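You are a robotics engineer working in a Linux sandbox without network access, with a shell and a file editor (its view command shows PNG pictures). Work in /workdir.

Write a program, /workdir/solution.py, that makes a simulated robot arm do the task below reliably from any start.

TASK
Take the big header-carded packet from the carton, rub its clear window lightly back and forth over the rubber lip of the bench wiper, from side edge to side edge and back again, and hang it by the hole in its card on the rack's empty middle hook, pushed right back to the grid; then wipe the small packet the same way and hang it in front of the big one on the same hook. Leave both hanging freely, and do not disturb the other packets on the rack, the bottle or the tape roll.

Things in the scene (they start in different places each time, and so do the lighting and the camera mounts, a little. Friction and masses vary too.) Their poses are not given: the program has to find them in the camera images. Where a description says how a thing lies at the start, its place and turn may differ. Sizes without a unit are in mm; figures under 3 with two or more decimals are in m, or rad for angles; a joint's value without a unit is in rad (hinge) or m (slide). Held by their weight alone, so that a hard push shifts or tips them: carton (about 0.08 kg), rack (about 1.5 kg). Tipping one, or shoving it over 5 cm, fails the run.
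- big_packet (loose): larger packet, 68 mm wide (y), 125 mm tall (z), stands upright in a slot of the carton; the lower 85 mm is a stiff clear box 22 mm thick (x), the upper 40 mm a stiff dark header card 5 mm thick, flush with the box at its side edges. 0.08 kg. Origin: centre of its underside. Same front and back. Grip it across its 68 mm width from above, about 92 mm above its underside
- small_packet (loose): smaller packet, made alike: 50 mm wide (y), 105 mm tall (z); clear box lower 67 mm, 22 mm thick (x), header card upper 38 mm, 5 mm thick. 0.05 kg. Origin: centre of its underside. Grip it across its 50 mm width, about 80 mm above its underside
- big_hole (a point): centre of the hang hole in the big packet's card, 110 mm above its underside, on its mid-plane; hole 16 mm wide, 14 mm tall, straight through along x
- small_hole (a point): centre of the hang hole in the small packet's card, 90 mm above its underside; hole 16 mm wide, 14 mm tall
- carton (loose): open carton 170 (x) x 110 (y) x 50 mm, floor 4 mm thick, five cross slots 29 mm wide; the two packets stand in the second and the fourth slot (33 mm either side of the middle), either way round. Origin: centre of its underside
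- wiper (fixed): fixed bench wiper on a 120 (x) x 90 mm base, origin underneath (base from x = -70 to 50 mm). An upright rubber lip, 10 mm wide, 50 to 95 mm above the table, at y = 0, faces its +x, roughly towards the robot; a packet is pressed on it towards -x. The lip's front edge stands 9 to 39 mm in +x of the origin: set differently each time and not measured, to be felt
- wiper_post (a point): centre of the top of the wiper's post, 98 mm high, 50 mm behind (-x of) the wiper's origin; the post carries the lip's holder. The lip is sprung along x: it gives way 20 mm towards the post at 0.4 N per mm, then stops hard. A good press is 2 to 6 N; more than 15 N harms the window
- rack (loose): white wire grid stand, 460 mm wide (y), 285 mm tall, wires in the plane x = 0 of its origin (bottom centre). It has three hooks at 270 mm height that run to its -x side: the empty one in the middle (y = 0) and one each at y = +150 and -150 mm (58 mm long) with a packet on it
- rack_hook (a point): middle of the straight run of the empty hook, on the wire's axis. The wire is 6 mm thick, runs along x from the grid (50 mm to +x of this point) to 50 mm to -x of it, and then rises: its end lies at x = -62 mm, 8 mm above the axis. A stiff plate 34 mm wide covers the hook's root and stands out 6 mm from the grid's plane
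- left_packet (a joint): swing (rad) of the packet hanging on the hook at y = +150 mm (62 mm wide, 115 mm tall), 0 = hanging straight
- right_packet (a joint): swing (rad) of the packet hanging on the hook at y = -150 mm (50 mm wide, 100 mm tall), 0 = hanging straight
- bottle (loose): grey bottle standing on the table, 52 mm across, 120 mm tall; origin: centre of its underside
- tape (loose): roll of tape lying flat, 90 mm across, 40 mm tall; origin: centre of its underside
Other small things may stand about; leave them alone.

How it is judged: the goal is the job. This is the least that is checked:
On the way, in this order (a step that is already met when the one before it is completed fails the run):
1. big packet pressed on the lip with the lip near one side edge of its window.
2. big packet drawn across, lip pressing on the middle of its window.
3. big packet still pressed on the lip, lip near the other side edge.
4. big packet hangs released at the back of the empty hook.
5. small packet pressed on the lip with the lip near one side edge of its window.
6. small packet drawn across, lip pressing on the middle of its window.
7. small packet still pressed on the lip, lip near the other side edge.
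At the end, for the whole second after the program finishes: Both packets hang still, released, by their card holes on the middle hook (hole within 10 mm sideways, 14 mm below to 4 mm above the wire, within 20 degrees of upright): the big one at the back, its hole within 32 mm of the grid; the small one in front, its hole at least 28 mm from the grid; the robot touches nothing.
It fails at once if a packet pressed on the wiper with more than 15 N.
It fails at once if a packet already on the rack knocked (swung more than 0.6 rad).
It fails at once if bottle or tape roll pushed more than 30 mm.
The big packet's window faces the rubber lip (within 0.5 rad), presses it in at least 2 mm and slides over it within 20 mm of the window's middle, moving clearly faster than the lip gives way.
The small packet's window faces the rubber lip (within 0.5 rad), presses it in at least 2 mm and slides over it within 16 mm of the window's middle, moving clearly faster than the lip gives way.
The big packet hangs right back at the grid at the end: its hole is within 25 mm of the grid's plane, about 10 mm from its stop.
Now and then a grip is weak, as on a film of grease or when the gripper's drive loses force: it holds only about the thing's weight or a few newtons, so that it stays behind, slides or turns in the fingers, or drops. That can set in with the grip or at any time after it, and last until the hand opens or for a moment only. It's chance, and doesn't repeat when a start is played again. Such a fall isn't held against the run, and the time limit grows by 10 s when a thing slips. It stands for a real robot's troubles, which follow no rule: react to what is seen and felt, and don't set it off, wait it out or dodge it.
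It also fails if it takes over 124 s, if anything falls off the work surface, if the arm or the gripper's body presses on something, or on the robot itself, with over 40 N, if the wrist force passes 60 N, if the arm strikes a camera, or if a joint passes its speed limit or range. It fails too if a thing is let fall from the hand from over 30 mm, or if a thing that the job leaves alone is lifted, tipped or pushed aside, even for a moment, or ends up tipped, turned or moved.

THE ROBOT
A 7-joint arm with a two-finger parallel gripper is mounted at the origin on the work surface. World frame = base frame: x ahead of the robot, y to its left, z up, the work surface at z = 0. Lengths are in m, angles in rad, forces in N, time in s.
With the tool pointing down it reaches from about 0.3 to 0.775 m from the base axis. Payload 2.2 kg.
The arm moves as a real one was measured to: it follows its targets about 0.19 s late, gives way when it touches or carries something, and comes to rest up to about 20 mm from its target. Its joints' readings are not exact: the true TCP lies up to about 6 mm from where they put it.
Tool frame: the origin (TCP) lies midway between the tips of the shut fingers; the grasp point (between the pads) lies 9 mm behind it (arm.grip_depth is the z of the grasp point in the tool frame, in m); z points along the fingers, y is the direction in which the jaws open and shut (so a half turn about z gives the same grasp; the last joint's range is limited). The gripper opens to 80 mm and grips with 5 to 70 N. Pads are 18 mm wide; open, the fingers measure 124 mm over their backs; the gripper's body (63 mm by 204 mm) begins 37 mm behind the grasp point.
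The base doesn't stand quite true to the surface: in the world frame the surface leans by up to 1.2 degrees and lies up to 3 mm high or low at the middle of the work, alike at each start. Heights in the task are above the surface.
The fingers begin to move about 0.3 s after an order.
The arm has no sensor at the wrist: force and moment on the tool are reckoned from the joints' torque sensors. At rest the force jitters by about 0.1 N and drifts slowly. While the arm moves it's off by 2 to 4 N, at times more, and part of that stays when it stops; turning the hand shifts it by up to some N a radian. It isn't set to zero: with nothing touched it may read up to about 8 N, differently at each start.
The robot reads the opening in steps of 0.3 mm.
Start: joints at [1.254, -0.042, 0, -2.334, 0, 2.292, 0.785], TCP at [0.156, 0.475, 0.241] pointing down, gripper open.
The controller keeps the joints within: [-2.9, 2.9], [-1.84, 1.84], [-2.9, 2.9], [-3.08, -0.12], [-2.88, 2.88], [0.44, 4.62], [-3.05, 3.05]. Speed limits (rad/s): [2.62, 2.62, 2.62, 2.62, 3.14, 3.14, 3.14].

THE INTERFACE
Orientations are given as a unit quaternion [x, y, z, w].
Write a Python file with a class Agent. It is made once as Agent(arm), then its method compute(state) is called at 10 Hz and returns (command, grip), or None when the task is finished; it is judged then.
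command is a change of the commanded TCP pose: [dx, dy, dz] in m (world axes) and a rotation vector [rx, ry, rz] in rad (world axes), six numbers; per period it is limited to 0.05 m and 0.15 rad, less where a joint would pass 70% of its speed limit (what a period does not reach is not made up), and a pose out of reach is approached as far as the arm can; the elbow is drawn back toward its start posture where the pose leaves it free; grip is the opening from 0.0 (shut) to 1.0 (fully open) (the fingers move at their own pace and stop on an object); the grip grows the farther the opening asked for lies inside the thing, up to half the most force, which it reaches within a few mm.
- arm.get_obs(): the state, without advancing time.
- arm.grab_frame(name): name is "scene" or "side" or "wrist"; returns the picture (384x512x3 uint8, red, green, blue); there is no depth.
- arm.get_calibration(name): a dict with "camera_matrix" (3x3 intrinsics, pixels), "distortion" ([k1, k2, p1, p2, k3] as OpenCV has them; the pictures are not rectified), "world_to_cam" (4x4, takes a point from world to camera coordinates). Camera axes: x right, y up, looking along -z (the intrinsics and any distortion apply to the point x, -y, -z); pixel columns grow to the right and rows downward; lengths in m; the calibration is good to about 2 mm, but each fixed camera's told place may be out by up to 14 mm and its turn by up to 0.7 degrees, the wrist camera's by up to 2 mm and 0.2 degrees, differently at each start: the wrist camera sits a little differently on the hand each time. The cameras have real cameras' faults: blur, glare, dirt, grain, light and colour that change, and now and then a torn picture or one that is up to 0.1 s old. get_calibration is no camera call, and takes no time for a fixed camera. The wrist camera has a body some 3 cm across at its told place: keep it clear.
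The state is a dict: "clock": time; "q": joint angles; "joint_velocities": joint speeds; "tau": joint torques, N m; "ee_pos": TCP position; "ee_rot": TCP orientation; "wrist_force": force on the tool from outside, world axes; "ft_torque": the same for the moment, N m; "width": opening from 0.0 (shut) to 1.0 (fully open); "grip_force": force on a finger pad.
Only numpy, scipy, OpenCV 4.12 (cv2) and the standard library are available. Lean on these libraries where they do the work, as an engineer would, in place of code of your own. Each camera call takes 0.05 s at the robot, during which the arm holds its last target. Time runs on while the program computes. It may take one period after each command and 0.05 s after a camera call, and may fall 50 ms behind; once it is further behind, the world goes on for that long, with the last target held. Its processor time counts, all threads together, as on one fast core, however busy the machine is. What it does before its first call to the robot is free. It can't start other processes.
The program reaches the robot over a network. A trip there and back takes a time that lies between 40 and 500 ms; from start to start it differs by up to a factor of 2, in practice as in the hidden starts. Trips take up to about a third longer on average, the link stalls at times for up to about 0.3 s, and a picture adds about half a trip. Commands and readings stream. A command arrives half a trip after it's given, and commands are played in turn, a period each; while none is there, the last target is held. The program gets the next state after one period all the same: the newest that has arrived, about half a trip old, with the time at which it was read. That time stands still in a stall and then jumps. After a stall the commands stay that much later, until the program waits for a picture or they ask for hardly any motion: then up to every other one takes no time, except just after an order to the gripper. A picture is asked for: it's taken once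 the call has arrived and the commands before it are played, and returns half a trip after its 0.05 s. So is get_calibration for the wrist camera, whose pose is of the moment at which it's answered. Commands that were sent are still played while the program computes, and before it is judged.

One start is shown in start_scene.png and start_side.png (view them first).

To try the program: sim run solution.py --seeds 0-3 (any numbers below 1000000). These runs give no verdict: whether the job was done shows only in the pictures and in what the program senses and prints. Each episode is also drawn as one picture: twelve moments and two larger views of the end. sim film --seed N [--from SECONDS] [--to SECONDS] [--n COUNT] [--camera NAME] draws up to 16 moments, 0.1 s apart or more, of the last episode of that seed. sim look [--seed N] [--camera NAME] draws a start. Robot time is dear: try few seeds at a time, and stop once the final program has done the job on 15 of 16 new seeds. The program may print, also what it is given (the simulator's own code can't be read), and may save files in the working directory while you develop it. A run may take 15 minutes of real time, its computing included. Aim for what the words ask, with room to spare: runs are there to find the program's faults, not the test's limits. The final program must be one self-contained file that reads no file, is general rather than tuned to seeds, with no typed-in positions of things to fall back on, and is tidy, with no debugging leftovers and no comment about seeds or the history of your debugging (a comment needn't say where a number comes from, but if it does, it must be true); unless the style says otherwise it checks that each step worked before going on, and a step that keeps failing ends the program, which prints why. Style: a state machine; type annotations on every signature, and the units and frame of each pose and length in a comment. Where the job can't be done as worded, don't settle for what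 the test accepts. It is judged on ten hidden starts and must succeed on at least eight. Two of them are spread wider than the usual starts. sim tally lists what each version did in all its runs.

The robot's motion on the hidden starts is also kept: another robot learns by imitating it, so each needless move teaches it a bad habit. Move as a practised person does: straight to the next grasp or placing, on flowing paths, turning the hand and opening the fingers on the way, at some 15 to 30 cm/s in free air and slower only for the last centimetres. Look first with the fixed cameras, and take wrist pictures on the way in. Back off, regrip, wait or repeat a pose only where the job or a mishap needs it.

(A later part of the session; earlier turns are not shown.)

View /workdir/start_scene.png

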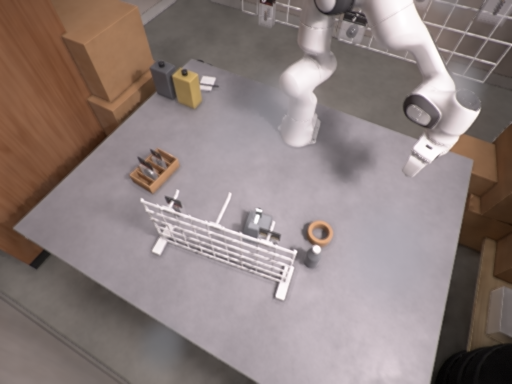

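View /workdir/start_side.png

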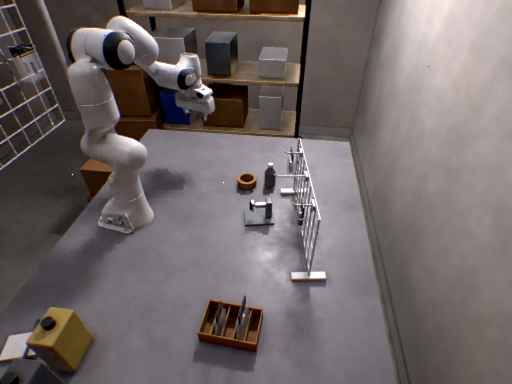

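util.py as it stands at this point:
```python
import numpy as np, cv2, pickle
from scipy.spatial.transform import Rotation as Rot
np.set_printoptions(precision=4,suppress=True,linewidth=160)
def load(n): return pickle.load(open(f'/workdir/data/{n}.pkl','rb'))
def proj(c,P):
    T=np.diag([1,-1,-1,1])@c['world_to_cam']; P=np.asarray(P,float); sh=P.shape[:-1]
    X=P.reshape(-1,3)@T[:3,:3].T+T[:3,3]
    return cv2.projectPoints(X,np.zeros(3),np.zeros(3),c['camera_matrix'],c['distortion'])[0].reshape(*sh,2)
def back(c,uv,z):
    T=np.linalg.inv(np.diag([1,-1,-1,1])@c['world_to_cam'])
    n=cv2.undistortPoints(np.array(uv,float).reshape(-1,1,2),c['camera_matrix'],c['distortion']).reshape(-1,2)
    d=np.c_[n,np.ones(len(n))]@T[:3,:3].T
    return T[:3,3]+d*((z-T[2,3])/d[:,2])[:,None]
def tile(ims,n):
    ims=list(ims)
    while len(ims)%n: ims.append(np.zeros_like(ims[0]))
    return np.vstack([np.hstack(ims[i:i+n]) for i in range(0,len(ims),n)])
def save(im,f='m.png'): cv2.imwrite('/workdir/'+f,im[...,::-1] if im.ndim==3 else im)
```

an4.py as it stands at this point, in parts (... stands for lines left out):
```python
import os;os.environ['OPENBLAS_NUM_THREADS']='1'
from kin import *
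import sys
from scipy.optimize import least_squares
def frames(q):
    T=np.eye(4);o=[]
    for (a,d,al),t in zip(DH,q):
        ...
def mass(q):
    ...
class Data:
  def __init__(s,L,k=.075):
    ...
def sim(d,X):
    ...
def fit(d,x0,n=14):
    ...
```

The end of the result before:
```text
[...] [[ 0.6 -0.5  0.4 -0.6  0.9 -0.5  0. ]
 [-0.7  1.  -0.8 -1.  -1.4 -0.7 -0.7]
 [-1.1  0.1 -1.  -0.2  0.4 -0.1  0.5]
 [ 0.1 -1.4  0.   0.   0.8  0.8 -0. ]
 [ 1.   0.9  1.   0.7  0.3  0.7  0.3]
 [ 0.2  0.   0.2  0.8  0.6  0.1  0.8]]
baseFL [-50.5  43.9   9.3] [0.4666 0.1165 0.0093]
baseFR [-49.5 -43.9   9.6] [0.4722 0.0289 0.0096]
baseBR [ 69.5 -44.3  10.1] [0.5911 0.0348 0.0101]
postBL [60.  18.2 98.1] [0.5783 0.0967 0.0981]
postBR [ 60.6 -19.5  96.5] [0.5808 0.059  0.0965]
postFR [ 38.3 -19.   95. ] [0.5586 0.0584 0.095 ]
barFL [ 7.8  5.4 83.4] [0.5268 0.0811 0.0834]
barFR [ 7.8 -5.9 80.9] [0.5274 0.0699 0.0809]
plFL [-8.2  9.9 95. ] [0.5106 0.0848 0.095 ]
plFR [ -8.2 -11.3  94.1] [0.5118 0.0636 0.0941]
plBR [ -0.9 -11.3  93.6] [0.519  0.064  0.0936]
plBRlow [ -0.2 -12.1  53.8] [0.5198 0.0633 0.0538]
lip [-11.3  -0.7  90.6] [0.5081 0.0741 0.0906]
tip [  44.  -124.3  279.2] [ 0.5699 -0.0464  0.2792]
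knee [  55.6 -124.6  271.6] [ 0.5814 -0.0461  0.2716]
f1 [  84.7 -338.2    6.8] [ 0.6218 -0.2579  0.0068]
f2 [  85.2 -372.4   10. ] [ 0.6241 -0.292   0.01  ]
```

```bash
cd /workdir; cat > tri2.py <<'E'
from util import *
d=load('p1_0')['pics'];c=d[5][1];s=lambda x,y:[x/3.6-.5,y/3.6-.5]
C=np.linalg.inv(c['world_to_cam'])[:3,3]
for u in [(930,441),(930,384),(930,309),(930,210),(930,63),(1180,330),(1085,80),(700,12),(540,15),(730,10),(1402,42),(1722,28),(1330,196),(1595,187)]:
    p=back(c,[s(*u)],0)[0];r=p-C
    for x in (.681,.684,.65):print(C+r*(x-C[0])/r[0],end=' ')
    print()
E
python3 tri2.py
cat > vis.py <<'E'
from __future__ import annotations
from dataclasses import dataclass, field
from itertools import product
from typing import Callable, Iterator, Optional, Sequence

import cv2
import numpy as np
from scipy.spatial.transform import Rotation

Array = np.ndarray
MM = 1e-3


# ---------------------------------------------------------------- poses
# A pose is a 4x4 matrix, m and rad, that takes a point from a thing's own frame to its parent's.

def pose(xyz: Sequence[float] = (0, 0, 0), rotvec: Sequence[float] = (0, 0, 0)) -> Array:
    out = np.eye(4)
    out[:3, :3] = cv2.Rodrigues(np.array(rotvec, float))[0]
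    out[:3, 3] = xyz
    return out


def shift(x: float = 0.0, y: float = 0.0, z: float = 0.0) -> Array:
    return pose((x, y, z))


def inv(t: Array) -> Array:
    return np.linalg.inv(t)


def apply(t: Array, points: Array) -> Array:
    return np.asarray(points) @ t[:3, :3].T + t[:3, 3]


def turn_of(matrix: Array) -> Array:
    """Rotation vector (rad) of a pose or a rotation matrix."""
    return Rotation.from_matrix(matrix[:3, :3]).as_rotvec()


def yaw_of(t: Array) -> float:
    return float(np.arctan2(-t[0, 1], t[1, 1]))


def unit(v: Array) -> Array:
    return v / (np.linalg.norm(v, axis=-1, keepdims=True) + 1e-12)


# ---------------------------------------------------------------- shapes

@dataclass
class Shape:
    """What a thing looks like; mm in its own frame."""
    boxes: list = field(default_factory=list)   # (x0, x1, y0, y1, z0, z1): show their edges and hide others
    solids: list = field(default_factory=list)  # boxes that only hide edges
    lines: list = field(default_factory=list)   # (start, end): further edges
    wires: list = field(default_factory=list)   # (start, end, radius): round rods
    caps: list = field(default_factory=list)    # (centre, outward direction, radius): their rounded ends

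    def hides(self, points: Array, eye: Array) -> Array:
        """Which points (m, own frame) the shape hides from the eye (m, own frame)."""
        if not self.boxes + self.solids:
            return np.zeros(len(points), bool)
        limits = (np.array(self.boxes + self.solids, float).reshape(-1, 3, 2) + (0.2, -0.2)) * MM
        reach = (limits - points[:, None, :, None]) / (eye - points + 1e-9)[:, None, :, None]
        enter, leave = reach.min(3).max(2), reach.max(3).min(2)
        return ((enter < leave) & (leave > 0) & (enter < 1)).any(1)

    def outline(self, eye: Array, step: float) -> tuple[Array, Array]:
        """Middles and half-spans (m, own frame) of the pieces of edge, about step m long, that the eye sees."""
        segments = list(self.lines)
        for box in self.boxes:
            segments += box_edges(box)
        for start, end, radius in self.wires:
            ends = np.array([start, end], float)
            side = radius * unit(np.cross(ends[1] - ends[0], eye / MM - ends[0]))
            segments += [ends + side, ends - side]
        for centre, outward, radius in self.caps:
            sight = unit(eye / MM - centre)
            side = unit(np.cross(outward, sight))
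            angles = np.linspace(0, np.pi, 6)[:, None]
            arc = centre + 1.03 * radius * (np.cos(angles) * side + np.sin(angles) * np.cross(sight, side))
            segments += list(zip(arc[:-1], arc[1:]))
        ends = np.array(segments, float) * MM
        spans = ends[:, 1] - ends[:, 0]
        counts = np.maximum(np.rint(np.linalg.norm(spans, axis=1) / step), 1).astype(int)
        index = np.repeat(np.arange(len(ends)), counts)
        halves = (spans / (2 * counts[:, None]))[index]
        rank = np.arange(len(index)) - (np.cumsum(counts) - counts)[index]
        middles = ends[index, 0] + halves * (2 * rank[:, None] + 1)
        seen = ~self.hides(middles, eye)
        return middles[seen], halves[seen]


def box_edges(box: Sequence[float]) -> list:
    corners = list(product(box[0:2], box[2:4], box[4:6]))
    return [(corners[i], corners[i | bit]) for i in range(8) for bit in (1, 2, 4) if not i & bit]


def loop(*corners: Sequence[float]) -> list:
    return list(zip(corners, corners[1:] + corners[:1]))


def rectangle(x0: float, x1: float, y0: float, y1: float, z: float) -> list:
    return loop((x0, y0, z), (x1, y0, z), (x1, y1, z), (x0, y1, z))


# Every thing's frame has its origin as the task gives it, z up and x pointing away from the robot.
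CARTON = Shape(
    solids=[(-85, 85, -55, -51, 0, 50), (-85, 85, 51, 55, 0, 50), (-85, -81, -55, 55, 0, 50), (81, 85, -55, 55, 0, 50),
            (-85, 85, -55, 55, 0, 4)],
    lines=box_edges((-85, 85, -55, 55, 0, 50)) + rectangle(-81, 81, -51, 51, 50))
WIPER = Shape(boxes=[(-50, 70, -45, 45, 0, 10), (38, 62, -20, 20, 10, 98), (8, 38, -6, 6, 66, 82)])
LIP = Shape(boxes=[(8, 16, -11, 11, 50, 95)], wires=[((5, 0, 55), (5, 0, 90), 5)],
            caps=[((5, 0, 90), (-1, 0, 0.3), 5)])
HOOK = Shape(wires=[((-100, 0, 270), (-6, 0, 270), 3), ((-112, 0, 278), (-100, 0, 270), 3)],
             caps=[((-112, 0, 278), (-12, 0, 8), 3)])
RACK = Shape(
    boxes=[(-60, 60, y - 15, y + 15, 0, 12) for y in (-230, 230)],
    wires=HOOK.wires + [((-58, y, 270), (-6, y, 270), 3) for y in (-150, 150)]
    + [((0, y, 12), (0, y, 285), 3) for y in (-230, 230)] + [((3, -230, z), (3, 230, z), 2.5) for z in (20, 283)])


# ---------------------------------------------------------------- pictures

class Lens:
    """Turns a camera's pictures into those of a pinhole camera, with a margin so that nothing is cut off."""
    MARGIN = 10  # px

    def __init__(self, calibration: dict) -> None:
        self.matrix = np.array(calibration["camera_matrix"], float)
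        self.matrix[:2, 2] += self.MARGIN
        size = (512 + 2 * self.MARGIN, 384 + 2 * self.MARGIN)
        self.maps = cv2.initUndistortRectifyMap(calibration["camera_matrix"], calibration["distortion"], None,
                                                self.matrix, size, cv2.CV_32FC1)
        self.valid = ((abs(self.maps[0] - 255.5) < 254.5) & (abs(self.maps[1] - 191.5) < 190.5)).astype(np.float32)
        self.pose = inv(np.diag([1.0, -1, -1, 1]) @ calibration["world_to_cam"])  # in the world, OpenCV's axes


class View:
    """One picture and the pose of the camera in the world (x right, y down, z ahead)."""

    def __init__(self, picture: Array, lens: Lens, camera: Array) -> None:
        colour = cv2.cvtColor(picture.astype(np.float32), cv2.COLOR_RGB2YCrCb)
        colour[..., 0] = 2 * np.sqrt(128 * (colour[..., 0] + 12))  # evens out contrast in light and shade
        colour[..., 1:] = 2 * cv2.GaussianBlur(colour[..., 1:], (0, 0), 0.8)
        self.image = cv2.remap(colour, *lens.maps, cv2.INTER_LINEAR, borderMode=cv2.BORDER_REPLICATE)
        self.picture = picture
        self.lens, self.camera = lens, camera
        self.projection = lens.matrix @ inv(camera)[:3]
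        self.blinds: list[tuple[Shape, Array]] = []  # things in the way, each with its pose in the world

    def project(self, points: Array) -> Array:
        """Pixels of points given in m, world frame."""
        rays = points @ self.projection[:, :3].T + self.projection[:, 3]
        return rays[..., :2] / np.maximum(rays[..., 2:], 1e-3)

    def sees(self, points: Array) -> Array:
        pixels = np.clip(np.rint(self.project(points)), 0, np.array(self.lens.valid.shape[::-1]) - 1).astype(int)
        seen = self.lens.valid[pixels[:, 1], pixels[:, 0]] > 0
        for shape, place in self.blinds:
            back = inv(place)
            seen &= ~shape.hides(apply(back, points), apply(back, self.camera[:3, 3]))
        return seen


def score_grid(view: View, shape: Shape, centre: Array, reach: Sequence[float], cell: float, yaws: Array,
               step: float) -> Array:
    """How well the picture's edges match the upright shape, for each [yaw, y, x] of a level grid.

    The grid has cells of cell m and reaches reach (x, y) m to either side of centre (m, world frame).
    """
    eye = view.camera[:3, 3]
    half = np.rint(np.array(reach) / cell).astype(int)
    outlines = []
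    for yaw in yaws:
        place = pose(centre, (0, 0, yaw))
        middles, halves = shape.outline(apply(inv(place), eye), step)
        outlines.append((middles @ place[:3, :3].T, halves @ place[:3, :3].T))
    margin = np.max([abs(middles[:, :2]).max(0) for middles, _ in outlines], 0) // cell + 2
    rim = half + margin.astype(int)
    corner = centre[:2] - rim * cell
    xs, ys = np.meshgrid(*(np.float32(corner[i] - eye[i] + cell * np.arange(2 * rim[i] + 1)) for i in (0, 1)))
    blur = max(0.7, 0.6 * cell * view.lens.matrix[0, 0] / np.linalg.norm(eye - centre))  # px
    image = cv2.GaussianBlur(view.image, (0, 0), blur)
    gx, gy = (cv2.Sobel(image, -1, *axis) * view.lens.valid[..., None] for axis in ((1, 0), (0, 1)))
    tensor = cv2.transform(cv2.merge([gx * gx, gx * gy, gy * gy]), np.kron(np.eye(3), np.ones(3)))
    energy = tensor[..., 0] + tensor[..., 2]
    noise = np.median(energy[::4, ::4])
    norm = energy + 10 * noise + 150
    return tensor
E
```

```text
[ 0.681  -0.0941  0.0264] [ 0.684  -0.0941  0.0183] [ 0.65   -0.0943  0.1094] 
[ 0.681  -0.0943  0.08  ] [ 0.684  -0.0943  0.073 ] [ 0.65   -0.0945  0.1523] 
[ 0.681  -0.0945  0.1334] [ 0.684  -0.0945  0.1275] [ 0.65   -0.0946  0.195 ] 
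[ 0.681  -0.0947  0.1849] [ 0.684  -0.0947  0.1799] [ 0.65   -0.0948  0.2362] 
[ 0.681  -0.0949  0.2374] [ 0.684  -0.0949  0.2335] [ 0.65   -0.0949  0.2782] 
[ 0.681  -0.1699  0.1192] [ 0.684  -0.1713  0.113 ] [ 0.65   -0.1549  0.1837] 
[ 0.681  -0.1264  0.2321] [ 0.684 -0.127  0.228] [ 0.65   -0.1201  0.2739] 
[ 0.681 -0.052  0.252] [ 0.684  -0.0512  0.2483] [ 0.65   -0.0606  0.2898] 
[ 0.681  -0.022   0.2517] [ 0.684  -0.0206  0.248 ] [ 0.65   -0.0366  0.2896] 
[ 0.681  -0.0577  0.2524] [ 0.684  -0.057   0.2487] [ 0.65   -0.0652  0.2902] 
[ 0.681  -0.1866  0.2427] [ 0.684  -0.1884  0.2388] [ 0.65   -0.1683  0.2824] 
[ 0.681  -0.2465  0.2457] [ 0.684  -0.2494  0.242 ] [ 0.65   -0.2162  0.2849] 
[ 0.681  -0.1908  0.1903] [ 0.684  -0.1926  0.1854] [ 0.65   -0.1716  0.2405] 
[ 0.681  -0.2527  0.1937] [ 0.684  -0.2557  0.1889] [ 0.65   -0.2211  0.2433]
```

```bash
cd /workdir; python3 - <<'E'
s=open('vis.py').read()
s=s[:s.index('def score_grid')]
s=s.replace("for z in (20, 283)])","for z in (20, 285)])")
s+='''def score_grid(view: View, shape: Shape, centre: Array, reach: Sequence[float], cell: float, yaws: Array,
               step: float) -> Array:
    """How well the picture's edges match the upright shape, for each [yaw, y, x] of a level grid.

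    The grid has cells of cell m and reaches reach (x, y) m to either side of centre (m, world frame).
    """
    layer = 0.03  # m between the level planes onto which the picture is warped
    eye = view.camera[:3, 3] - centre
    half = np.rint(np.array(reach) / cell).astype(int)
    outlines = []
    for yaw in yaws:
        turn = pose(rotvec=(0, 0, yaw))
        middles, halves = (apply(turn, p) for p in shape.outline(apply(turn.T, eye), step))
        seen = view.sees(middles + centre) | (max(reach) > 0.1)
        middles, halves = middles[seen], unit(halves[seen])
        levels = np.rint(middles[:, 2] / layer).astype(int)
        middles += (eye - middles) * ((levels * layer - middles[:, 2]) / (eye - middles)[:, 2])[:, None]
        outlines.append((np.rint(middles[:, :2] / cell).astype(int), levels, halves))
    margin = np.max([abs(cells).max(0, initial=0) for cells, _, _ in outlines], 0) + 1
    rim = half + margin
    xs, ys = np.meshgrid(*(np.float32(cell * np.arange(-rim[i], rim[i] + 1) - eye[i]) for i in (0, 1)))
    upright = ((xs * xs - ys * ys) / (xs * xs + ys * ys + 1e-6), 2 * xs * ys / (xs * xs + ys * ys + 1e-6))
    image = cv2.GaussianBlur(view.image, (0, 0), max(0.6, 0.4 * cell * view.lens.matrix[0, 0] / np.linalg.norm(eye)))
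    fields = {}
    for level in set(np.concatenate([levels for _, levels, _ in outlines])):
        corner = np.r_[centre + (*(-rim * cell), level * layer), 1]
        plane = view.projection @ np.array([(cell, 0, 0, 0), (0, cell, 0, 0), corner]).T
        flat, valid = (cv2.warpPerspective(source, plane, xs.shape[::-1], flags=cv2.INTER_LINEAR | cv2.WARP_INVERSE_MAP,
                                           borderMode=cv2.BORDER_REPLICATE) for source in (image, view.lens.valid))
        gx, gy = cv2.Sobel(flat, -1, 1, 0), cv2.Sobel(flat, -1, 0, 1)
        xx, xy, yy = (cv2.transform(p, np.ones((1, 3))) for p in (gx * gx, gx * gy, gy * gy))
        noise = np.median((xx + yy)[valid > 0.5][::7]) if valid.max() > 0.5 else 0.0
        weight = valid / (xx + yy + 6 * noise + 300)
        cos, sin = (cv2.GaussianBlur(p * weight, (0, 0), 0.7) for p in (yy - xx, -2 * xy))  # of twice the edge's angle
        fields[level] = cos, sin, cos * upright[0] + sin * upright[1]
    scores = np.zeros((len(yaws), 2 * half[1] + 1, 2 * half[0] + 1), np.float32)
    for score, (cells, levels, directions) in zip(scores, outlines):
        for (col, row), level, (dx, dy, dz) in zip(cells + margin, levels, directions.tolist()):
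            cos, sin, rising = (f[row:row + score.shape[0], col:col + score.shape[1]] for f in fields[level])
            score += rising if abs(dz) > 0.8 else (dx * dx - dy * dy) * cos + 2 * dx * dy * sin
        score /= max(len(cells), 1)
    return scores


def search(views: Sequence[View], shape: Shape, centre: Sequence[float], reach: Sequence[float], cell: float,
           yaws: Array, step: float, slack: float = 0.0, count: int = 1) -> list[tuple[float, Array]]:
    """The best upright world poses of a shape with their scores; the views may disagree by slack m."""
    centre = np.array(centre, float)
    grids = [score_grid(view, shape, centre, reach, cell, yaws, step) for view in views]
    size = 2 * round(slack / cell) + 1
    total = sum(0.8 * ndimage.maximum_filter(grid, (1, size, size)) + 0.2 * ndimage.uniform_filter(grid, (1, size, size))
                for grid in grids)
    found = []
    for _ in range(count):
        turn, row, col = np.unravel_index(total.argmax(), total.shape)
        near = np.s_[max(row - size // 2, 0):row + size // 2 + 1, max(col - size // 2, 0):col + size // 2 + 1]
        peaks = [np.unravel_index(grid[turn][near].argmax(), grid[turn][near].shape) for grid in grids]
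        cells = np.mean(peaks, 0) + (near[0].start, near[1].start) - np.array(total.shape[1:]) // 2
        found.append((float(total.max()) / len(views), pose(centre + (*cells[::-1] * cell, 0), (0, 0, yaws[turn]))))
        total[:, max(row - size - 3, 0):row + size + 4, max(col - size - 3, 0):col + size + 4] = -1
    return found


Parts = list[tuple[Shape, Array]]  # shapes, each with its pose in the views' frame


@dataclass
class Fit:
    values: Array   # the model's parameters
    spread: Array   # their standard deviations
    support: Array  # for each part, the share of its outline that lies on an edge of the pictures


def edge_peaks(view: View, pixels: Array, along: Array, reach: int) -> tuple[Array, Array]:
    """Offsets (px) and strengths (0 to 1) of the edges that run beside pieces of outline, one row a piece."""
    normals = unit(along)[:, ::-1] * (-1, 1)
    offsets = np.arange(-reach - 2, reach + 3)
    spots = (pixels[:, None, None] + normals[:, None, None] * offsets[:, None, None]
             + along[:, None, None] * np.linspace(-0.85, 0.85, 7)[:, None]).astype(np.float32)
    samples = cv2.remap(view.image, spots.reshape(len(pixels), -1, 2), None, cv2.INTER_LINEAR,
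                        borderMode=cv2.BORDER_REPLICATE)
    profile = samples.reshape(len(pixels), len(offsets), 7, 3).mean(2)
    slope = np.linalg.norm(profile[:, 2:] - profile[:, :-2], axis=2)
    left, middle, right = slope[:, :-2], slope[:, 1:-1], slope[:, 2:]
    peak = (middle > left) & (middle >= right)
    between = 0.5 * (left - right) / np.minimum(left - 2 * middle + right, -1e-6)
    floor = 4.0 + 3 * np.percentile(slope, 25)
    return offsets[2:-2] + between * peak, peak * middle ** 3 / (middle ** 3 + floor ** 3)


def fit(views: Sequence[View], model: Callable[[Array], Parts], prior: Sequence[float], step: float,
        widths: Sequence[float] = (4.0, 2.5, 1.5, 1.0)) -> Fit:
    """Pulls a model's outline onto the pictures' edges, looking ever less far (widths, px) for them.

    The parameters start at zero, with standard deviations prior; step is the length (m) of a piece of outline.
    """
    prior = np.array(prior, float)
    values = np.zeros(len(prior))  # in standard deviations
    for width in widths:
        parts = model(values * prior)
        nudged = [model((values + nudge) * prior) for nudge in 0.01 * np.eye(len(prior))]
        rows = []
        for view, (k, (shape, place)) in product(views, enumerate(parts)):
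            eye = view.camera[:3, 3]
            middles, halves = shape.outline(apply(inv(place), eye), step)
            points = apply(place, middles)
            pixels = view.project(points)
            along = view.project(apply(place, middles + halves)) - pixels
            seen = view.sees(points) & (np.linalg.norm(along, axis=1) > 0.7)
            for other, there in parts[:k] + parts[k + 1:]:
                seen &= ~other.hides(apply(inv(there), points), apply(inv(there), eye))
            if seen.any():
                middles, pixels, along = middles[seen], pixels[seen], along[seen]
                normals = unit(along)[:, ::-1] * (-1, 1)
                slopes = [((view.project(apply(n[k][1], middles)) - pixels) * normals).sum(1) / 0.01 for n in nudged]
                rows.append((np.array(slopes).T, *edge_peaks(view, pixels, along, int(2.5 * width + 1)),
                             np.full(len(pixels), k)))
        if not rows:
            return Fit(values * prior, prior, np.zeros(len(parts)))
        slopes, offsets, strengths, owners = (np.concatenate(column) for column in zip(*rows))
        change = np.zeros(len(prior))
        for _ in range(6):
            pull = strengths * np.exp(-0.5 * ((offsets - (slopes @ change)[:, None]) / width) ** 2)
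            belief = pull / (pull.sum(1, keepdims=True) + 0.3) / width ** 2
            information = slopes.T @ (slopes * belief.sum(1)[:, None]) + np.eye(len(prior))
            change = np.linalg.solve(information, slopes.T @ (belief * offsets).sum(1) - values)
        values += change
    support = np.bincount(owners, pull.max(1), len(parts)) / np.maximum(np.bincount(owners, minlength=len(parts)), 4)
    return Fit(values * prior, np.sqrt(np.diag(inv(information))) * prior, support)
'''
s=s.replace("from scipy.spatial","from scipy import ndimage\nfrom scipy.spatial")
open('vis.py','w').write(s)
E
cat > draw.py <<'E'
from util import *
def draw(V,view,parts,f=2,step=.008,gain=True):
    im=cv2.remap(view.picture,*view.lens.maps,1)
    if gain: im=(255*(im/255.)**np.clip(np.log(.55)/np.log(np.median(im)/256),.4,2)).astype('uint8')
    im=cv2.resize(im,None,fx=f,fy=f,interpolation=cv2.INTER_CUBIC)
    for (sh,T),c in zip(parts,[(255,0,0),(0,255,0),(0,80,255),(255,0,255),(255,255,0)]*3):
        m,h=sh.outline(V.apply(V.inv(T),view.camera[:3,3]),step);ok=view.sees(V.apply(T,m))
        for p in view.project(V.apply(T,m[ok])): cv2.circle(im,tuple(np.int32(((p+.5)*f-.5)*4)),4,c,-1,cv2.LINE_AA,2)
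    return im
E
cat > t_coarse.py <<'E'
import os;os.environ['OPENBLAS_NUM_THREADS']='1'
from draw import *
import vis as V,time,sys
cv2.setNumThreads(1)
ims=[]
for s in range(32):
    d=load(f'fix_{s}');t=time.process_time();vs=[]
    for n in ('scene','side'): L=V.Lens(d[n+'_c']);vs.append(V.View(d[n],L,L.pose))
    r=V.search(vs,V.RACK,(.66,0,0),(.14,.24),.004,np.arange(-.24,.25,.03),.03,.012,2)
    w=V.search(vs,V.Shape(boxes=V.WIPER.boxes+[(-24,-8,-9,9,50,95)]),(.53,0,0),(.16,.26),.004,np.arange(-.48,.49,.12),.015,.012,2)
    c=sorted(sum([V.search(vs,V.CARTON,(.47,y,0),(.2,.24),.004,np.arange(-.9,.91,.1),.03,.012,2) for y in (-.3,.3)],[]),key=lambda a:-a[0])
    rel=V.inv(r[0][1])@w[0][1]
    print(s,'%.2f'%(time.process_time()-t),*['| %.2f %.2f %6.3f %6.3f %5.2f'%(a[0][0],a[1][0],*a[0][1][:2,3],V.yaw_of(a[0][1])) for a in (r,w,c)],rel[:2,3],(V.inv(r[0][1])@c[0][1])[:2,3])
    P=[(V.RACK,r[0][1]),(V.WIPER,w[0][1]),(V.CARTON,c[0][1])]
    im=np.hstack([draw(V,vs[0],P,1,.02)[120:340,120:400],draw(V,vs[1],P,1,.02)[140:360,180:380]]);cv2.putText(im,str(s),(5,20),0,.6,(255,255,0),2);ims.append(im)
save(tile(ims,4))
E
python3 t_coarse.py
```

View /workdir/m.png

```text
0 0.26 | 0.42 0.30  0.670 -0.044 -0.00 | 0.28 0.21  0.508  0.082 -0.00 | 0.64 0.35  0.464 -0.376  0.20 [-0.162  0.126] [-0.206 -0.332]
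1 0.24 | 0.45 0.31  0.704 -0.010  0.15 | 0.27 0.19  0.588 -0.148 -0.00 | 0.59 0.43  0.542  0.330  0.10 [-0.1353 -0.1191] [-0.1094  0.3604]
2 0.25 | 0.44 0.28  0.638 -0.122 -0.12 | 0.36 0.26  0.454  0.024 -0.24 | 0.66 0.33  0.440 -0.266 -0.20 [-0.2002  0.1229] [-0.1793 -0.1667]
3 0.25 | 0.50 0.32  0.672  0.020  0.03 | 0.24 0.19  0.554 -0.120 -0.00 | 0.62 0.34  0.466  0.250 -0.40 [-0.1221 -0.1364] [-0.199   0.2361]
4 0.25 | 0.45 0.31  0.710 -0.052 -0.12 | 0.21 0.19  0.598  0.086 -0.12 | 0.61 0.36  0.512 -0.368 -0.10 [-0.1277  0.1236] [-0.1587 -0.3374]
5 0.25 | 0.32 0.20  0.644  0.002 -0.06 | 0.26 0.16  0.478  0.164 -0.12 | 0.58 0.32  0.446 -0.374 -0.40 [-0.1754  0.1518] [-0.1751 -0.3872]
6 0.24 | 0.44 0.33  0.656  0.090 -0.03 | 0.31 0.19  0.490  0.052  0.12 | 0.60 0.32  0.460  0.344  0.10 [-0.1648 -0.043 ] [-0.2035  0.248 ]
7 0.25 | 0.52 0.37  0.668  0.122 -0.09 | 0.28 0.23  0.548  0.020 -0.12 | 0.61 0.38  0.472 -0.180  0.40 [-0.1103 -0.1124] [-0.1681 -0.3184]
8 0.24 | 0.46 0.31  0.692  0.002  0.09 | 0.30 0.23  0.456 -0.118 -0.12 | 0.55 0.33  0.430  0.160 -0.30 [-0.2458 -0.0983] [-0.2467  0.1809]
9 0.24 | 0.45 0.31  0.660 -0.128  0.09 | 0.33 0.25  0.448  0.050 -0.24 | 0.52 0.34  0.350  0.396  0.60 [-0.1951  0.1963] [-0.2616  0.5497]
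10 0.24 | 0.51 0.37  0.632 -0.034 -0.09 | 0.27 0.21  0.460  0.050 -0.12 | 0.61 0.40  0.416  0.248 -0.00 [-0.1789  0.0682] [-0.2405  0.2614]
11 0.24 | 0.41 0.31  0.604  0.042 -0.15 | 0.21 0.19  0.462 -0.022 -0.00 | 0.56 0.31  0.366  0.368 -0.00 [-0.1308 -0.0845] [-0.284   0.2868]
12 0.24 | 0.56 0.36  0.608  0.136 -0.09 | 0.21 0.16  0.454  0.140  0.12 | 0.63 0.36  0.342  0.380 -0.00 [-0.1537 -0.0099] [-0.2869  0.2191]
13 0.24 | 0.53 0.38  0.686  0.028 -0.09 | 0.29 0.25  0.474 -0.238 -0.48 | 0.61 0.32  0.472 -0.244 -0.40 [-0.1872 -0.284 ] [-0.1887 -0.2901]
14 0.25 | 0.44 0.32  0.628  0.060  0.12 | 0.16 0.14  0.520 -0.006 -0.24 | 0.47 0.30  0.532  0.412  0.20 [-0.1151 -0.0526] [-0.0532  0.361 ]
15 0.25 | 0.61 0.45  0.648 -0.022 -0.15 | 0.32 0.19  0.484  0.056  0.12 | 0.63 0.30  0.424 -0.344 -0.30 [-0.1738  0.0526] [-0.1734 -0.3519]
16 0.24 | 0.54 0.38  0.630 -0.072 -0.03 | 0.25 0.19  0.456 -0.032  0.12 | 0.44 0.25  0.410 -0.428  0.10 [-0.1751  0.0348] [-0.2092 -0.3624]
17 0.24 | 0.43 0.31  0.706 -0.008 -0.03 | 0.31 0.20  0.538 -0.112 -0.00 | 0.64 0.33  0.400  0.364  0.20 [-0.1648 -0.109 ] [-0.317   0.3627]
18 0.24 | 0.47 0.35  0.684  0.052 -0.12 | 0.21 0.16  0.554  0.004  0.12 | 0.49 0.25  0.386  0.442  0.40 [-0.1233 -0.0632] [-0.3425  0.3515]
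19 0.25 | 0.58 0.42  0.698  0.082 -0.12 | 0.25 0.22  0.560  0.034 -0.00 | 0.56 0.29  0.550 -0.266  0.20 [-0.1313 -0.0642] [-0.1053 -0.3632]
20 0.24 | 0.48 0.32  0.708  0.046 -0.00 | 0.27 0.19  0.600 -0.072 -0.12 | 0.69 0.48  0.410 -0.402  0.10 [-0.108 -0.118] [-0.298 -0.448]
21 0.24 | 0.46 0.32  0.656 -0.092 -0.12 | 0.29 0.24  0.526  0.078  0.12 | 0.50 0.32  0.496 -0.190 -0.20 [-0.1494  0.1532] [-0.1471 -0.1164]
22 0.24 | 0.53 0.34  0.684 -0.064  0.06 | 0.26 0.21  0.552 -0.102 -0.24 | 0.68 0.44  0.364  0.270  0.20 [-0.134 -0.03 ] [-0.2994  0.3526]
23 0.24 | 0.53 0.36  0.702 -0.094 -0.12 | 0.33 0.22  0.578 -0.104 -0.12 | 0.60 0.33  0.534  0.284 -0.30 [-0.1219 -0.0248] [-0.212   0.3552]
24 0.25 | 0.51 0.35  0.670 -0.048 -0.00 | 0.30 0.24  0.490  0.026 -0.12 | 0.68 0.40  0.366  0.304  0.10 [-0.18   0.074] [-0.304  0.352]
25 0.25 | 0.48 0.31  0.708 -0.052 -0.06 | 0.22 0.20  0.608 -0.144  0.24 | 0.61 0.34  0.522 -0.422 -0.00 [-0.0943 -0.0978] [-0.1635 -0.3805]
26 0.25 | 0.31 0.20  0.658 -0.088  0.09 | 0.21 0.18  0.490  0.040 -0.12 | 0.57 0.38  0.460  0.290 -0.20 [-0.1558  0.1426] [-0.1632  0.3943]
27 0.26 | 0.51 0.38  0.614 -0.028 -0.06 | 0.22 0.19  0.458  0.056 -0.12 | 0.65 0.39  0.372  0.410 -0.00 [-0.1608  0.0745] [-0.2678  0.4227]
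28 0.25 | 0.53 0.35  0.606  0.106 -0.15 | 0.21 0.19  0.490  0.130  0.12 | 0.63 0.33  0.424 -0.376  0.10 [-0.1183  0.0064] [-0.1079 -0.5038]
29 0.25 | 0.54 0.37  0.632  0.110 -0.06 | 0.34 0.24  0.436 -0.052 -0.00 | 0.62 0.40  0.378  0.332  0.20 [-0.1859 -0.1735] [-0.2669  0.2064]
30 0.25 | 0.50 0.36  0.668 -0.028  0.03 | 0.22 0.22  0.646  0.186 -0.00 | 0.62 0.35  0.434  0.244 -0.30 [-0.0156  0.2146] [-0.2257  0.2789]
31 0.26 | 0.30 0.20  0.708 -0.088 -0.00 | 0.21 0.19  0.382  0.240 -0.48 | 0.64 0.45  0.354  0.248 -0.00 [-0.326  0.328] [-0.354  0.336]
```

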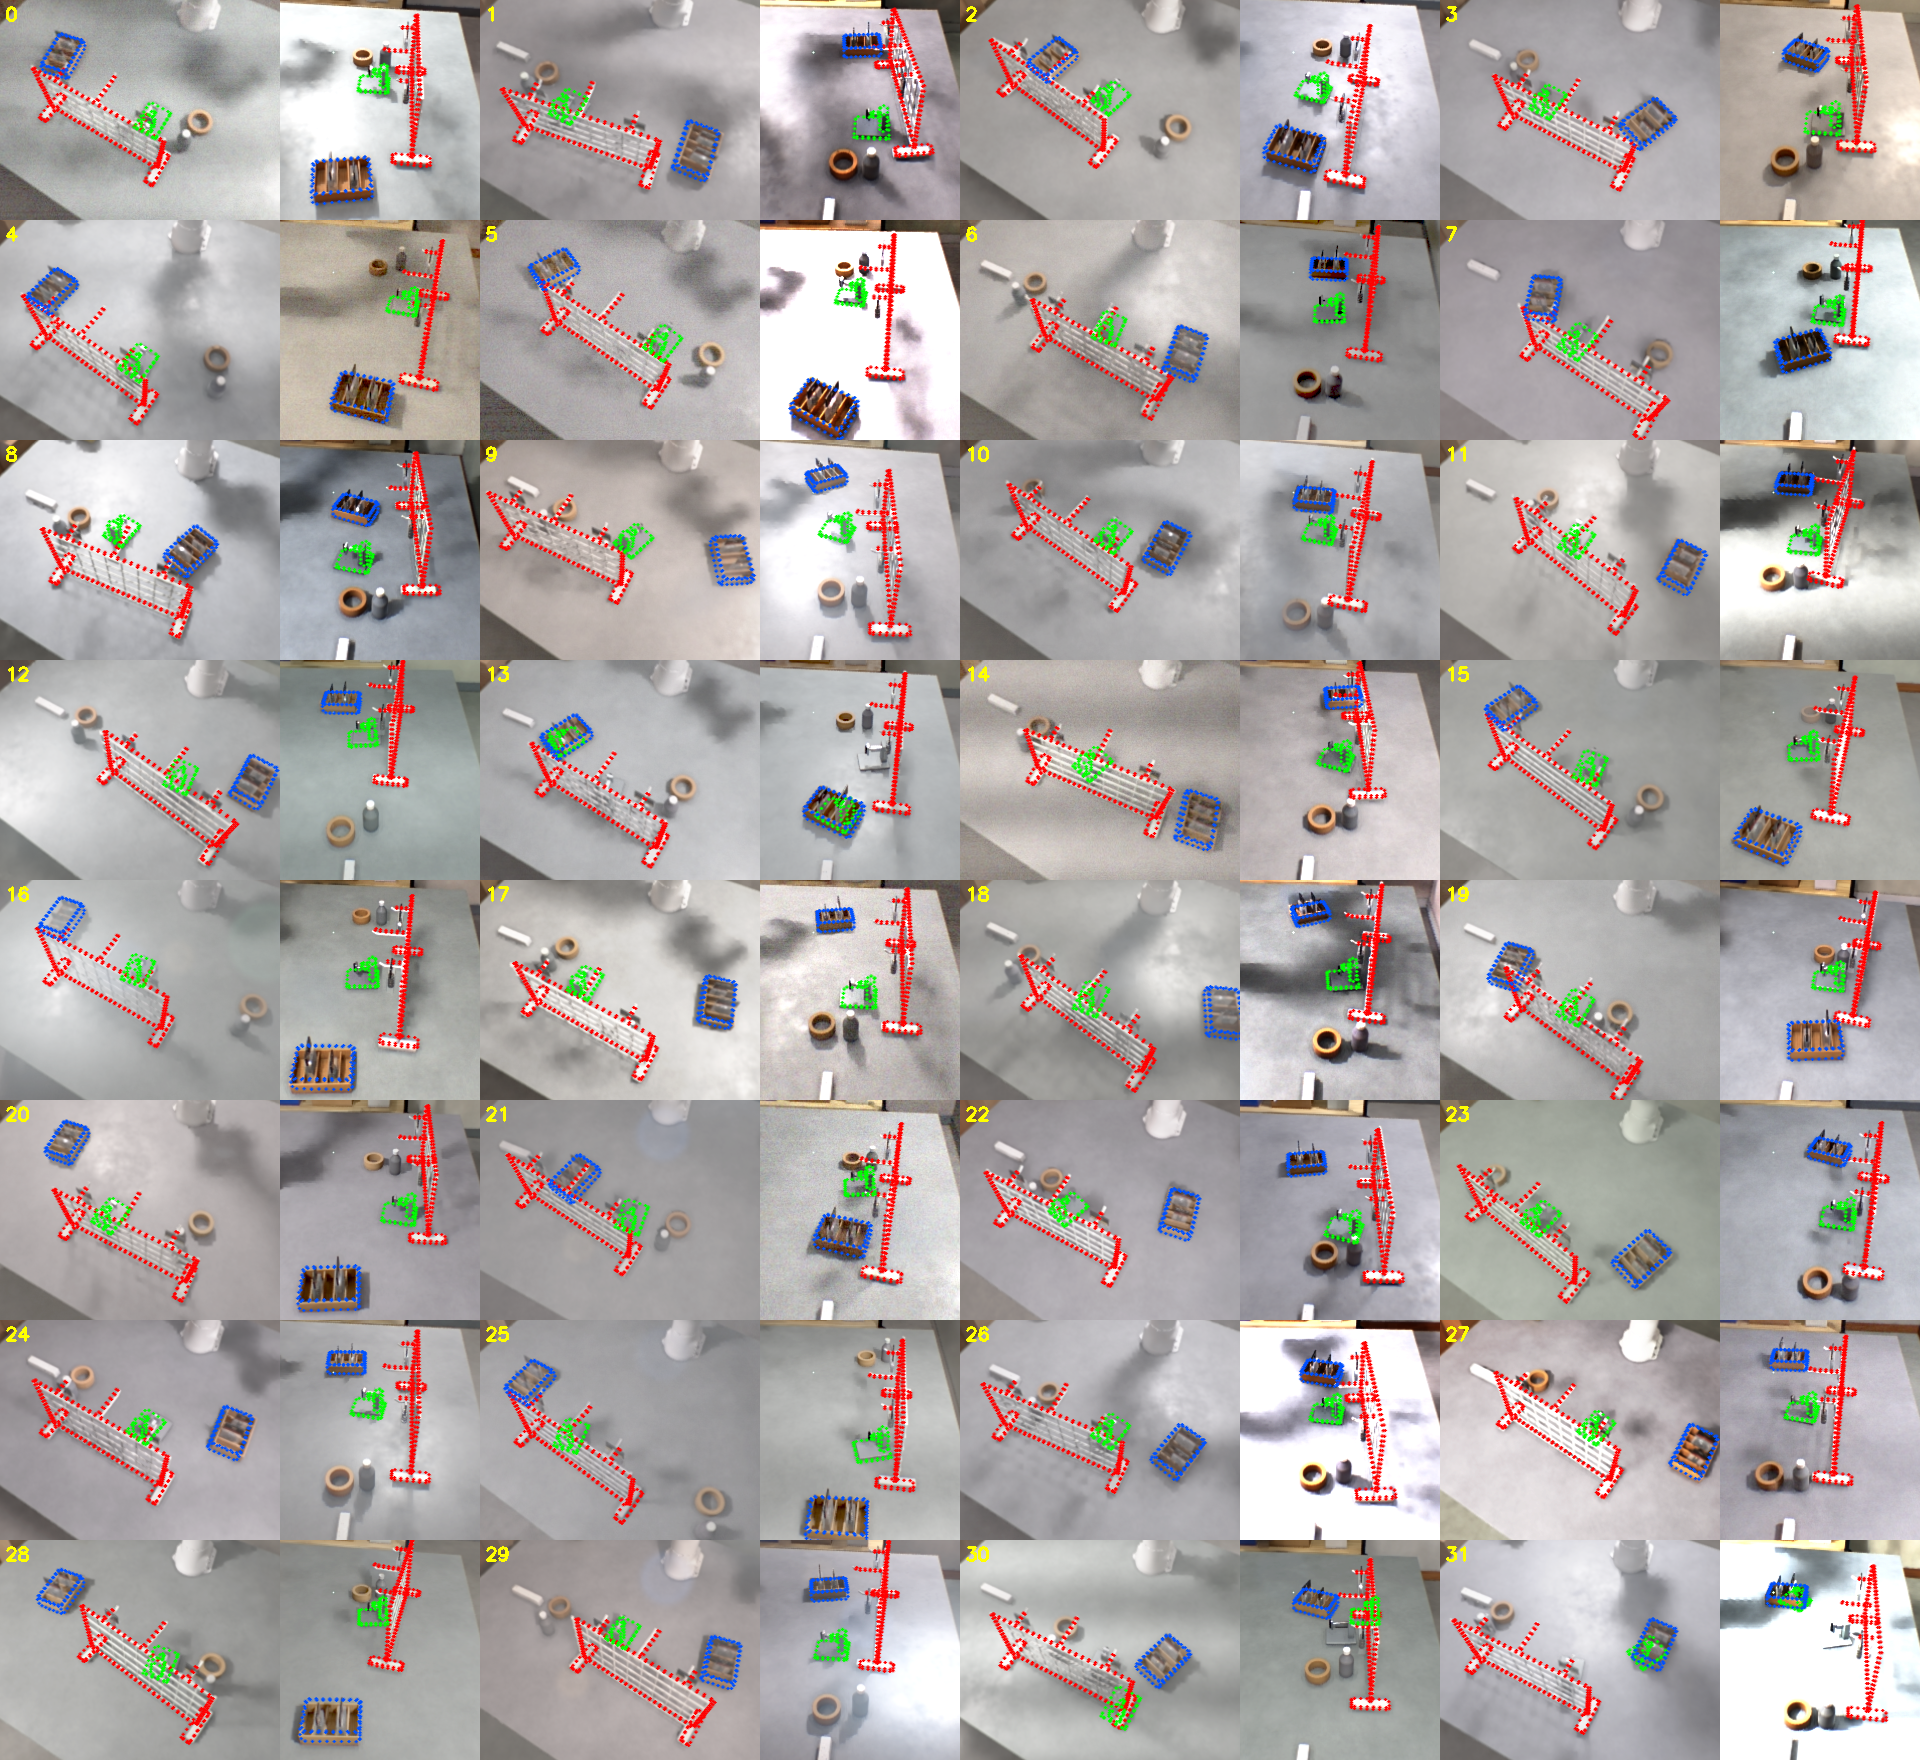

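```bash
cd /workdir; cat > servo.py <<'E'
# ---------------------------------------------------------------- arm

PERIOD = 0.1  # s
LINKS = ((0, 0.333, 0), (0, 0, -1), (0, 0.316, 1), (0.0825, 0, 1), (-0.0825, 0.384, -1), (0, 0, 1), (0.088, 0, 1))
FLANGE = 0.107  # m from the last joint's origin, along its axis


def jacobians(q: Array, point: Array) -> tuple[Array, Array]:
    """The arm's Jacobians (world axes) at a point of the hand (m, world frame) and at the flange."""
    frame, axes, origins = np.eye(4), [], []
    for (a, d, twist), angle in zip(LINKS, q):  # modified Denavit-Hartenberg: m, m, quarter turns
        frame = frame @ pose((a, 0, 0), (twist * np.pi / 2, 0, 0)) @ pose((0, 0, d), (0, 0, angle))
        axes.append(frame[:3, 2])
        origins.append(frame[:3, 3])
    at_point, at_flange = (np.hstack([np.cross(axes, p - np.array(origins)), axes]).T
                           for p in (point, apply(frame, (0, 0, FLANGE))))
    return at_point, at_flange


def gap(start: Array, end: Array) -> Array:
    """Shift (m) and rotation vector (rad) from one pose to another, in their parent's axes."""
    return np.r_[end[:3, 3] - start[:3, 3], turn_of(end[:3, :3] @ start[:3, :3].T)]


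def moved(start: Array, change: Array) -> Array:
    """The inverse of gap."""
    end = pose(start[:3, 3] + change[:3], change[3:])
    end[:3, :3] = end[:3, :3] @ start[:3, :3]
    return end


def flow(start: Array, legs: Sequence[tuple[Array, float]], blend: int = 5) -> list[Array]:
    """Poses, one a period, through legs of (pose, speed in m/s), with the corners rounded over blend periods."""
    points = np.array([np.zeros(6)] + [gap(start, end) for end, _ in legs])
    steps = np.diff(points, axis=0)
    spans = np.maximum(np.linalg.norm(steps[:, :3], axis=1) / [speed for _, speed in legs],
                       np.linalg.norm(steps[:, 3:], axis=1) / 0.9)  # s, turning at 0.9 rad/s at most
    times = np.r_[0, np.cumsum(spans + 1e-6)]
    ticks = np.arange(2 - blend, np.ceil(times[-1] / PERIOD) + blend) * PERIOD
    kernel = np.hanning(blend + 2)[1:-1] ** 0.5
    smooth = [np.convolve(np.interp(ticks, times, column), kernel / kernel.sum(), "valid") for column in points.T]
    return [moved(start, change) for change in np.transpose(smooth)]


class Servo:
    """Makes the hand follow a path despite the arm's friction and give.

    The hand's frame has its origin at the grasp point, z up the fingers and x towards the wrist camera.
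    The arm is modelled, from logged moves, as springs to its target with dry friction in each joint.
    """
    JOINT_SPRINGS = np.diag([40.0, 30, 50, 25, 35, 25, 10])            # N m/rad
    FLANGE_SPRINGS = np.diag([400.0, 400, 400, 15, 15, 15])            # N/m, N m/rad
    FRICTION = np.array([0.36, 1.2, 0.75, 0.93, 0.78, 0.87, 0.46])     # N m
    BIAS = np.array([0.1, 0.8, 0.48, -0.38, 0.0, 0.07, -0.06])         # N m, pulls on each joint
    DELAY = 0.43                                                       # s from a command to its effect in the readings
    A=0.004;B=0.3;KI=0.1;KAPPA=0.85;W=.3;DZ=.0004

    def __init__(self, state: dict, grip_depth: float) -> None:
        self.hand_in_tool = pose((0, 0, grip_depth), (np.pi, 0, 0))
        self.read(state)
        self.goal = self.hand                           # world pose that the hand is meant to have
        self.sent = self.hand @ inv(self.hand_in_tool)  # commanded world pose of the TCP
        self.recent = [self.goal] * 8                   # the last goals, newest last
        self.drag = np.zeros(7)                         # share of each joint's friction that is made up for
        self.trim = np.zeros(6)                         # m and rad, world axes

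    def read(self, state: dict) -> None:
        self.state = state
        self.hand = pose(state["ee_pos"], Rotation.from_quat(state["ee_rot"]).as_rotvec()) @ self.hand_in_tool

    def rested(self) -> None:
        """Notes that every command has been played."""
        self.recent = [self.goal] * len(self.recent)

    def error(self) -> Array:
        """From the hand to the stretch of path it should be on by now: m and rad, world axes."""
        late, early = gap(self.hand, self.recent[-6]), gap(self.hand, self.recent[-4])
        run = (early - late)[:3]
        return late + np.clip(-late[:3] @ run / (run @ run + 1e-12), 0, 1) * (early - late)

    def command(self, goal: Array, load: Array) -> Array:
        """The command that brings the hand to goal (world pose) while load (N, world axes) acts on it."""
        q = self.state["q"]
        at_hand, at_flange = jacobians(q, self.hand[:3, 3])
        to_joints = np.linalg.pinv(at_hand)
        advance = gap(self.goal, goal)
        calm = 1 / (1 + (np.linalg.norm(gap(self.recent[0], goal)[:3]) / 0.05) ** 4)
        error = self.error() * calm
        error -= np.clip(error, -self.DZ*np.array([1,1,1,10,10,10]), self.DZ*np.array([1,1,1,10,10,10]))
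        error[3:] *= self.W
        elbow = -0.075 * q[2] * (np.eye(7) - to_joints @ at_hand)[2]  # rad a period, drawn back by the controller
        self.drag = np.clip(self.drag + (to_joints @ (advance + self.B * error) + elbow) / self.A, -1, 1)
        self.trim = np.clip(self.trim + self.KI * error, -0.04, 0.04)
        torque = self.KAPPA * self.FRICTION * self.drag - self.BIAS - at_hand[:3].T @ load
        springs = self.JOINT_SPRINGS + at_flange.T @ self.FLANGE_SPRINGS @ at_flange
        target = moved(goal, at_hand @ np.linalg.solve(springs, torque) + self.trim) @ inv(self.hand_in_tool)
        change = gap(self.sent, target)
        change /= max(1.0, np.linalg.norm(change[:3]) / 0.045, np.linalg.norm(change[3:]) / 0.13)
        self.goal, self.sent, self.recent = goal, moved(self.sent, change), self.recent[1:] + [goal]
        return change
E
cat > t_servo.py <<'E'
import os;os.environ['OPENBLAS_NUM_THREADS']='1'
from an4 import *
import types,multiprocessing as mp
V=types.ModuleType('V');sys.modules['V']=V;exec(open('vis.py').read()+open('servo.py').read(),V.__dict__)
class Arm:
    def __init__(s,seed,q):
        r=s.r=np.random.default_rng(seed);s.f=V.Servo.FRICTION*r.uniform(.75,1.25,7);s.b=V.Servo.BIAS+r.normal(0,1,7)*[.1,.3,.1,.2,.05,.05,.03]
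        s.q=q.copy();s.qc=q.copy();s.v=q*0;s.p,s.R,_=fk(q);s.U=[q.copy()]*int(r.integers(13,21))
    def state(s):
        p,R,_=fk(s.q);return dict(q=s.q.copy(),ee_pos=p,ee_rot=Rot.from_matrix(R).as_quat())
    def step(s,c):
        s.p=s.p+c[:3];s.R=Rot.from_rotvec(c[3:]).as_matrix()@s.R;q=s.qc
        for it in range(2):
            pp,R,J=fk(q);e=np.r_[s.p-pp,Rot.from_matrix(s.R@R.T).as_rotvec()];Ji=np.linalg.pinv(J);q=q+Ji@e+(np.eye(7)-Ji@J)[:,2]*(-q[2])*.075*(it==0)
        s.U+=[s.qc+(q-s.qc)*k/5 for k in range(1,6)];s.qc=q
        J=fk(s.q,.107)[2];M=mass(s.q)+.066*np.eye(7);K=J.T@np.diag([370]*3+[15]*3)@J+np.diag(Kq);D=J.T@np.diag([26]*3+[1.7]*3)@J+np.diag(Dq)*.9;dt=.02;A=M/dt+D+K*dt
        for k in range(5):
            z=M@s.v/dt+K@(s.U.pop(0)-s.q)+s.b;v=s.v
            for it in range(5):
                for j in range(7):
                    w=z[j]-A[j]@v+A[j,j]*v[j];v[j]=np.sign(w)*max(abs(w)-s.f[j],0)/A[j,j]
            s.q=s.q+v*dt
def trial(seed,P,show=False):
    for k,v in P.items(): setattr(V.Servo,k,v)
    a=Arm(seed,np.array([0.1,0.2,0,-2.4,0,2.6,.8]));S=V.Servo(a.state(),-.0088);log=[]
    H=lambda x,y,z:V.pose((x,y,z),(0,-.2,0));out=[]
    def go(legs,hold=0,blend=5):
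        o=[]
        for g in V.flow(S.goal,legs,blend)+[legs[-1][0]]*hold:
            S.read(a.state());log.append(np.r_[S.error()[:3],S.hand[:3,3]]);o.append(S.error()[:3]);a.step(S.command(g,np.zeros(3)))
        return np.array(o)
    def pic():
        for i in range(5):a.step(np.zeros(6))
        S.rested()
    r=a.r;y=r.uniform(-.1,.1)
    go([(H(.45,y+.035,.28),.25)],3);pic()
    go([(H(.47,y,.265),.1)],4);pic();y+=r.normal(0,.002);dz=r.normal(0,.002)
    e=go([(H(.48,y,.265+dz),.03),(H(.49,y,.265+dz),.025),(H(.505,y,.259+dz),.025),(H(.575,y,.259+dz),.06),(H(.587,y,.259+dz),.03)],8,3)
    out+=[abs(e[10:20,1:]).max(),abs(e[20:,1:]).max(),abs(e[-1]).max()]
    go([(H(.5,.1,.3),.25),(H(.4,.3,.19),.25)],3);pic()
    e=go([(H(.41,.31,.15),.12),(H(.41,.31,.10),.08)],7);out+=[abs(e[-7:,:2]).max(),abs(e[-1]).max()]
    if show: log=np.array(log);save(plot([('e',np.clip(log[:,:3].T*1e3,-6,6)),('p',log[:,3:].T)],np.arange(len(log))*.1,400))
    return out
def ev(P): 
    o=np.array([trial(s,P) for s in range(10)])*1e3;return P,o.mean(0).round(1),o.max(0).round(1)
if __name__=='__main__':
    base=dict(A=.004,B=.3,KI=.1,KAPPA=.85,W=.3,DZ=.0003)
    Ps=[base]+[dict(base,**{k:v}) for k,vs in dict(A=[.001,.002,.008],B=[0,.1,.6],KI=[.05,.15,.22],KAPPA=[0,.6,1.],W=[0,1],DZ=[0]).items() for v in vs]
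    for r in mp.Pool(4).map(ev,Ps):print(*r)
E
time python3 t_servo.py
```

```text
{'A': 0.004, 'B': 0.3, 'KI': 0.1, 'KAPPA': 0.85, 'W': 0.3, 'DZ': 0.0003} [0.7 1.1 1.2 1.6 1. ] [1.5 1.5 2.  2.  1.5]
{'A': 0.001, 'B': 0.3, 'KI': 0.1, 'KAPPA': 0.85, 'W': 0.3, 'DZ': 0.0003} [0.7 1.1 1.2 3.9 1. ] [1.3 2.3 2.  4.7 1.4]
{'A': 0.002, 'B': 0.3, 'KI': 0.1, 'KAPPA': 0.85, 'W': 0.3, 'DZ': 0.0003} [0.6 1.1 1.2 3.  1. ] [1.4 1.5 2.  4.2 1.5]
{'A': 0.008, 'B': 0.3, 'KI': 0.1, 'KAPPA': 0.85, 'W': 0.3, 'DZ': 0.0003} [0.9 1.1 1.3 1.3 1.3] [1.6 1.4 2.1 1.7 1.7]
{'A': 0.004, 'B': 0, 'KI': 0.1, 'KAPPA': 0.85, 'W': 0.3, 'DZ': 0.0003} [0.7 1.1 1.2 1.4 1.1] [1.5 1.6 2.1 2.1 2.1]
{'A': 0.004, 'B': 0.1, 'KI': 0.1, 'KAPPA': 0.85, 'W': 0.3, 'DZ': 0.0003} [0.7 1.1 1.2 1.4 1. ] [1.5 1.6 2.1 1.7 1.7]
{'A': 0.004, 'B': 0.6, 'KI': 0.1, 'KAPPA': 0.85, 'W': 0.3, 'DZ': 0.0003} [0.7 1.1 1.2 2.  0.8] [1.6 1.4 2.  2.8 1.4]
{'A': 0.004, 'B': 0.3, 'KI': 0.05, 'KAPPA': 0.85, 'W': 0.3, 'DZ': 0.0003} [0.9 1.3 1.  2.2 0.7] [1.7 1.8 1.9 2.9 1.1]
{'A': 0.004, 'B': 0.3, 'KI': 0.15, 'KAPPA': 0.85, 'W': 0.3, 'DZ': 0.0003} [0.7 1.1 1.4 1.3 1.1] [1.7 1.3 2.1 2.  2. ]
{'A': 0.004, 'B': 0.3, 'KI': 0.22, 'KAPPA': 0.85, 'W': 0.3, 'DZ': 0.0003} [1.  1.1 1.4 1.5 1.2] [1.9 1.5 2.3 2.1 2.1]
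{'A': 0.004, 'B': 0.3, 'KI': 0.1, 'KAPPA': 0, 'W': 0.3, 'DZ': 0.0003} [1.6 1.7 3.9 3.4 1.8] [2.1 2.1 6.3 4.8 2.8]
{'A': 0.004, 'B': 0.3, 'KI': 0.1, 'KAPPA': 0.6, 'W': 0.3, 'DZ': 0.0003} [1.  1.2 1.6 1.9 0.8] [1.5 1.3 3.1 2.5 1.6]
{'A': 0.004, 'B': 0.3, 'KI': 0.1, 'KAPPA': 1.0, 'W': 0.3, 'DZ': 0.0003} [0.7 0.9 1.2 1.6 1.2] [1.6 1.1 1.9 1.9 1.9]
{'A': 0.004, 'B': 0.3, 'KI': 0.1, 'KAPPA': 0.85, 'W': 0, 'DZ': 0.0003} [0.7 1.1 1.2 1.6 1. ] [1.5 1.5 2.  2.1 1.5]
{'A': 0.004, 'B': 0.3, 'KI': 0.1, 'KAPPA': 0.85, 'W': 1, 'DZ': 0.0003} [0.7 1.1 1.2 1.6 1. ] [1.5 1.6 2.  2.  1.6]
{'A': 0.004, 'B': 0.3, 'KI': 0.1, 'KAPPA': 0.85, 'W': 0.3, 'DZ': 0} [0.7 1.1 1.4 1.6 1. ] [1.6 1.2 2.3 2.1 1.5]

real	0m10.777s
user	0m40.026s
sys	0m0.136s
```

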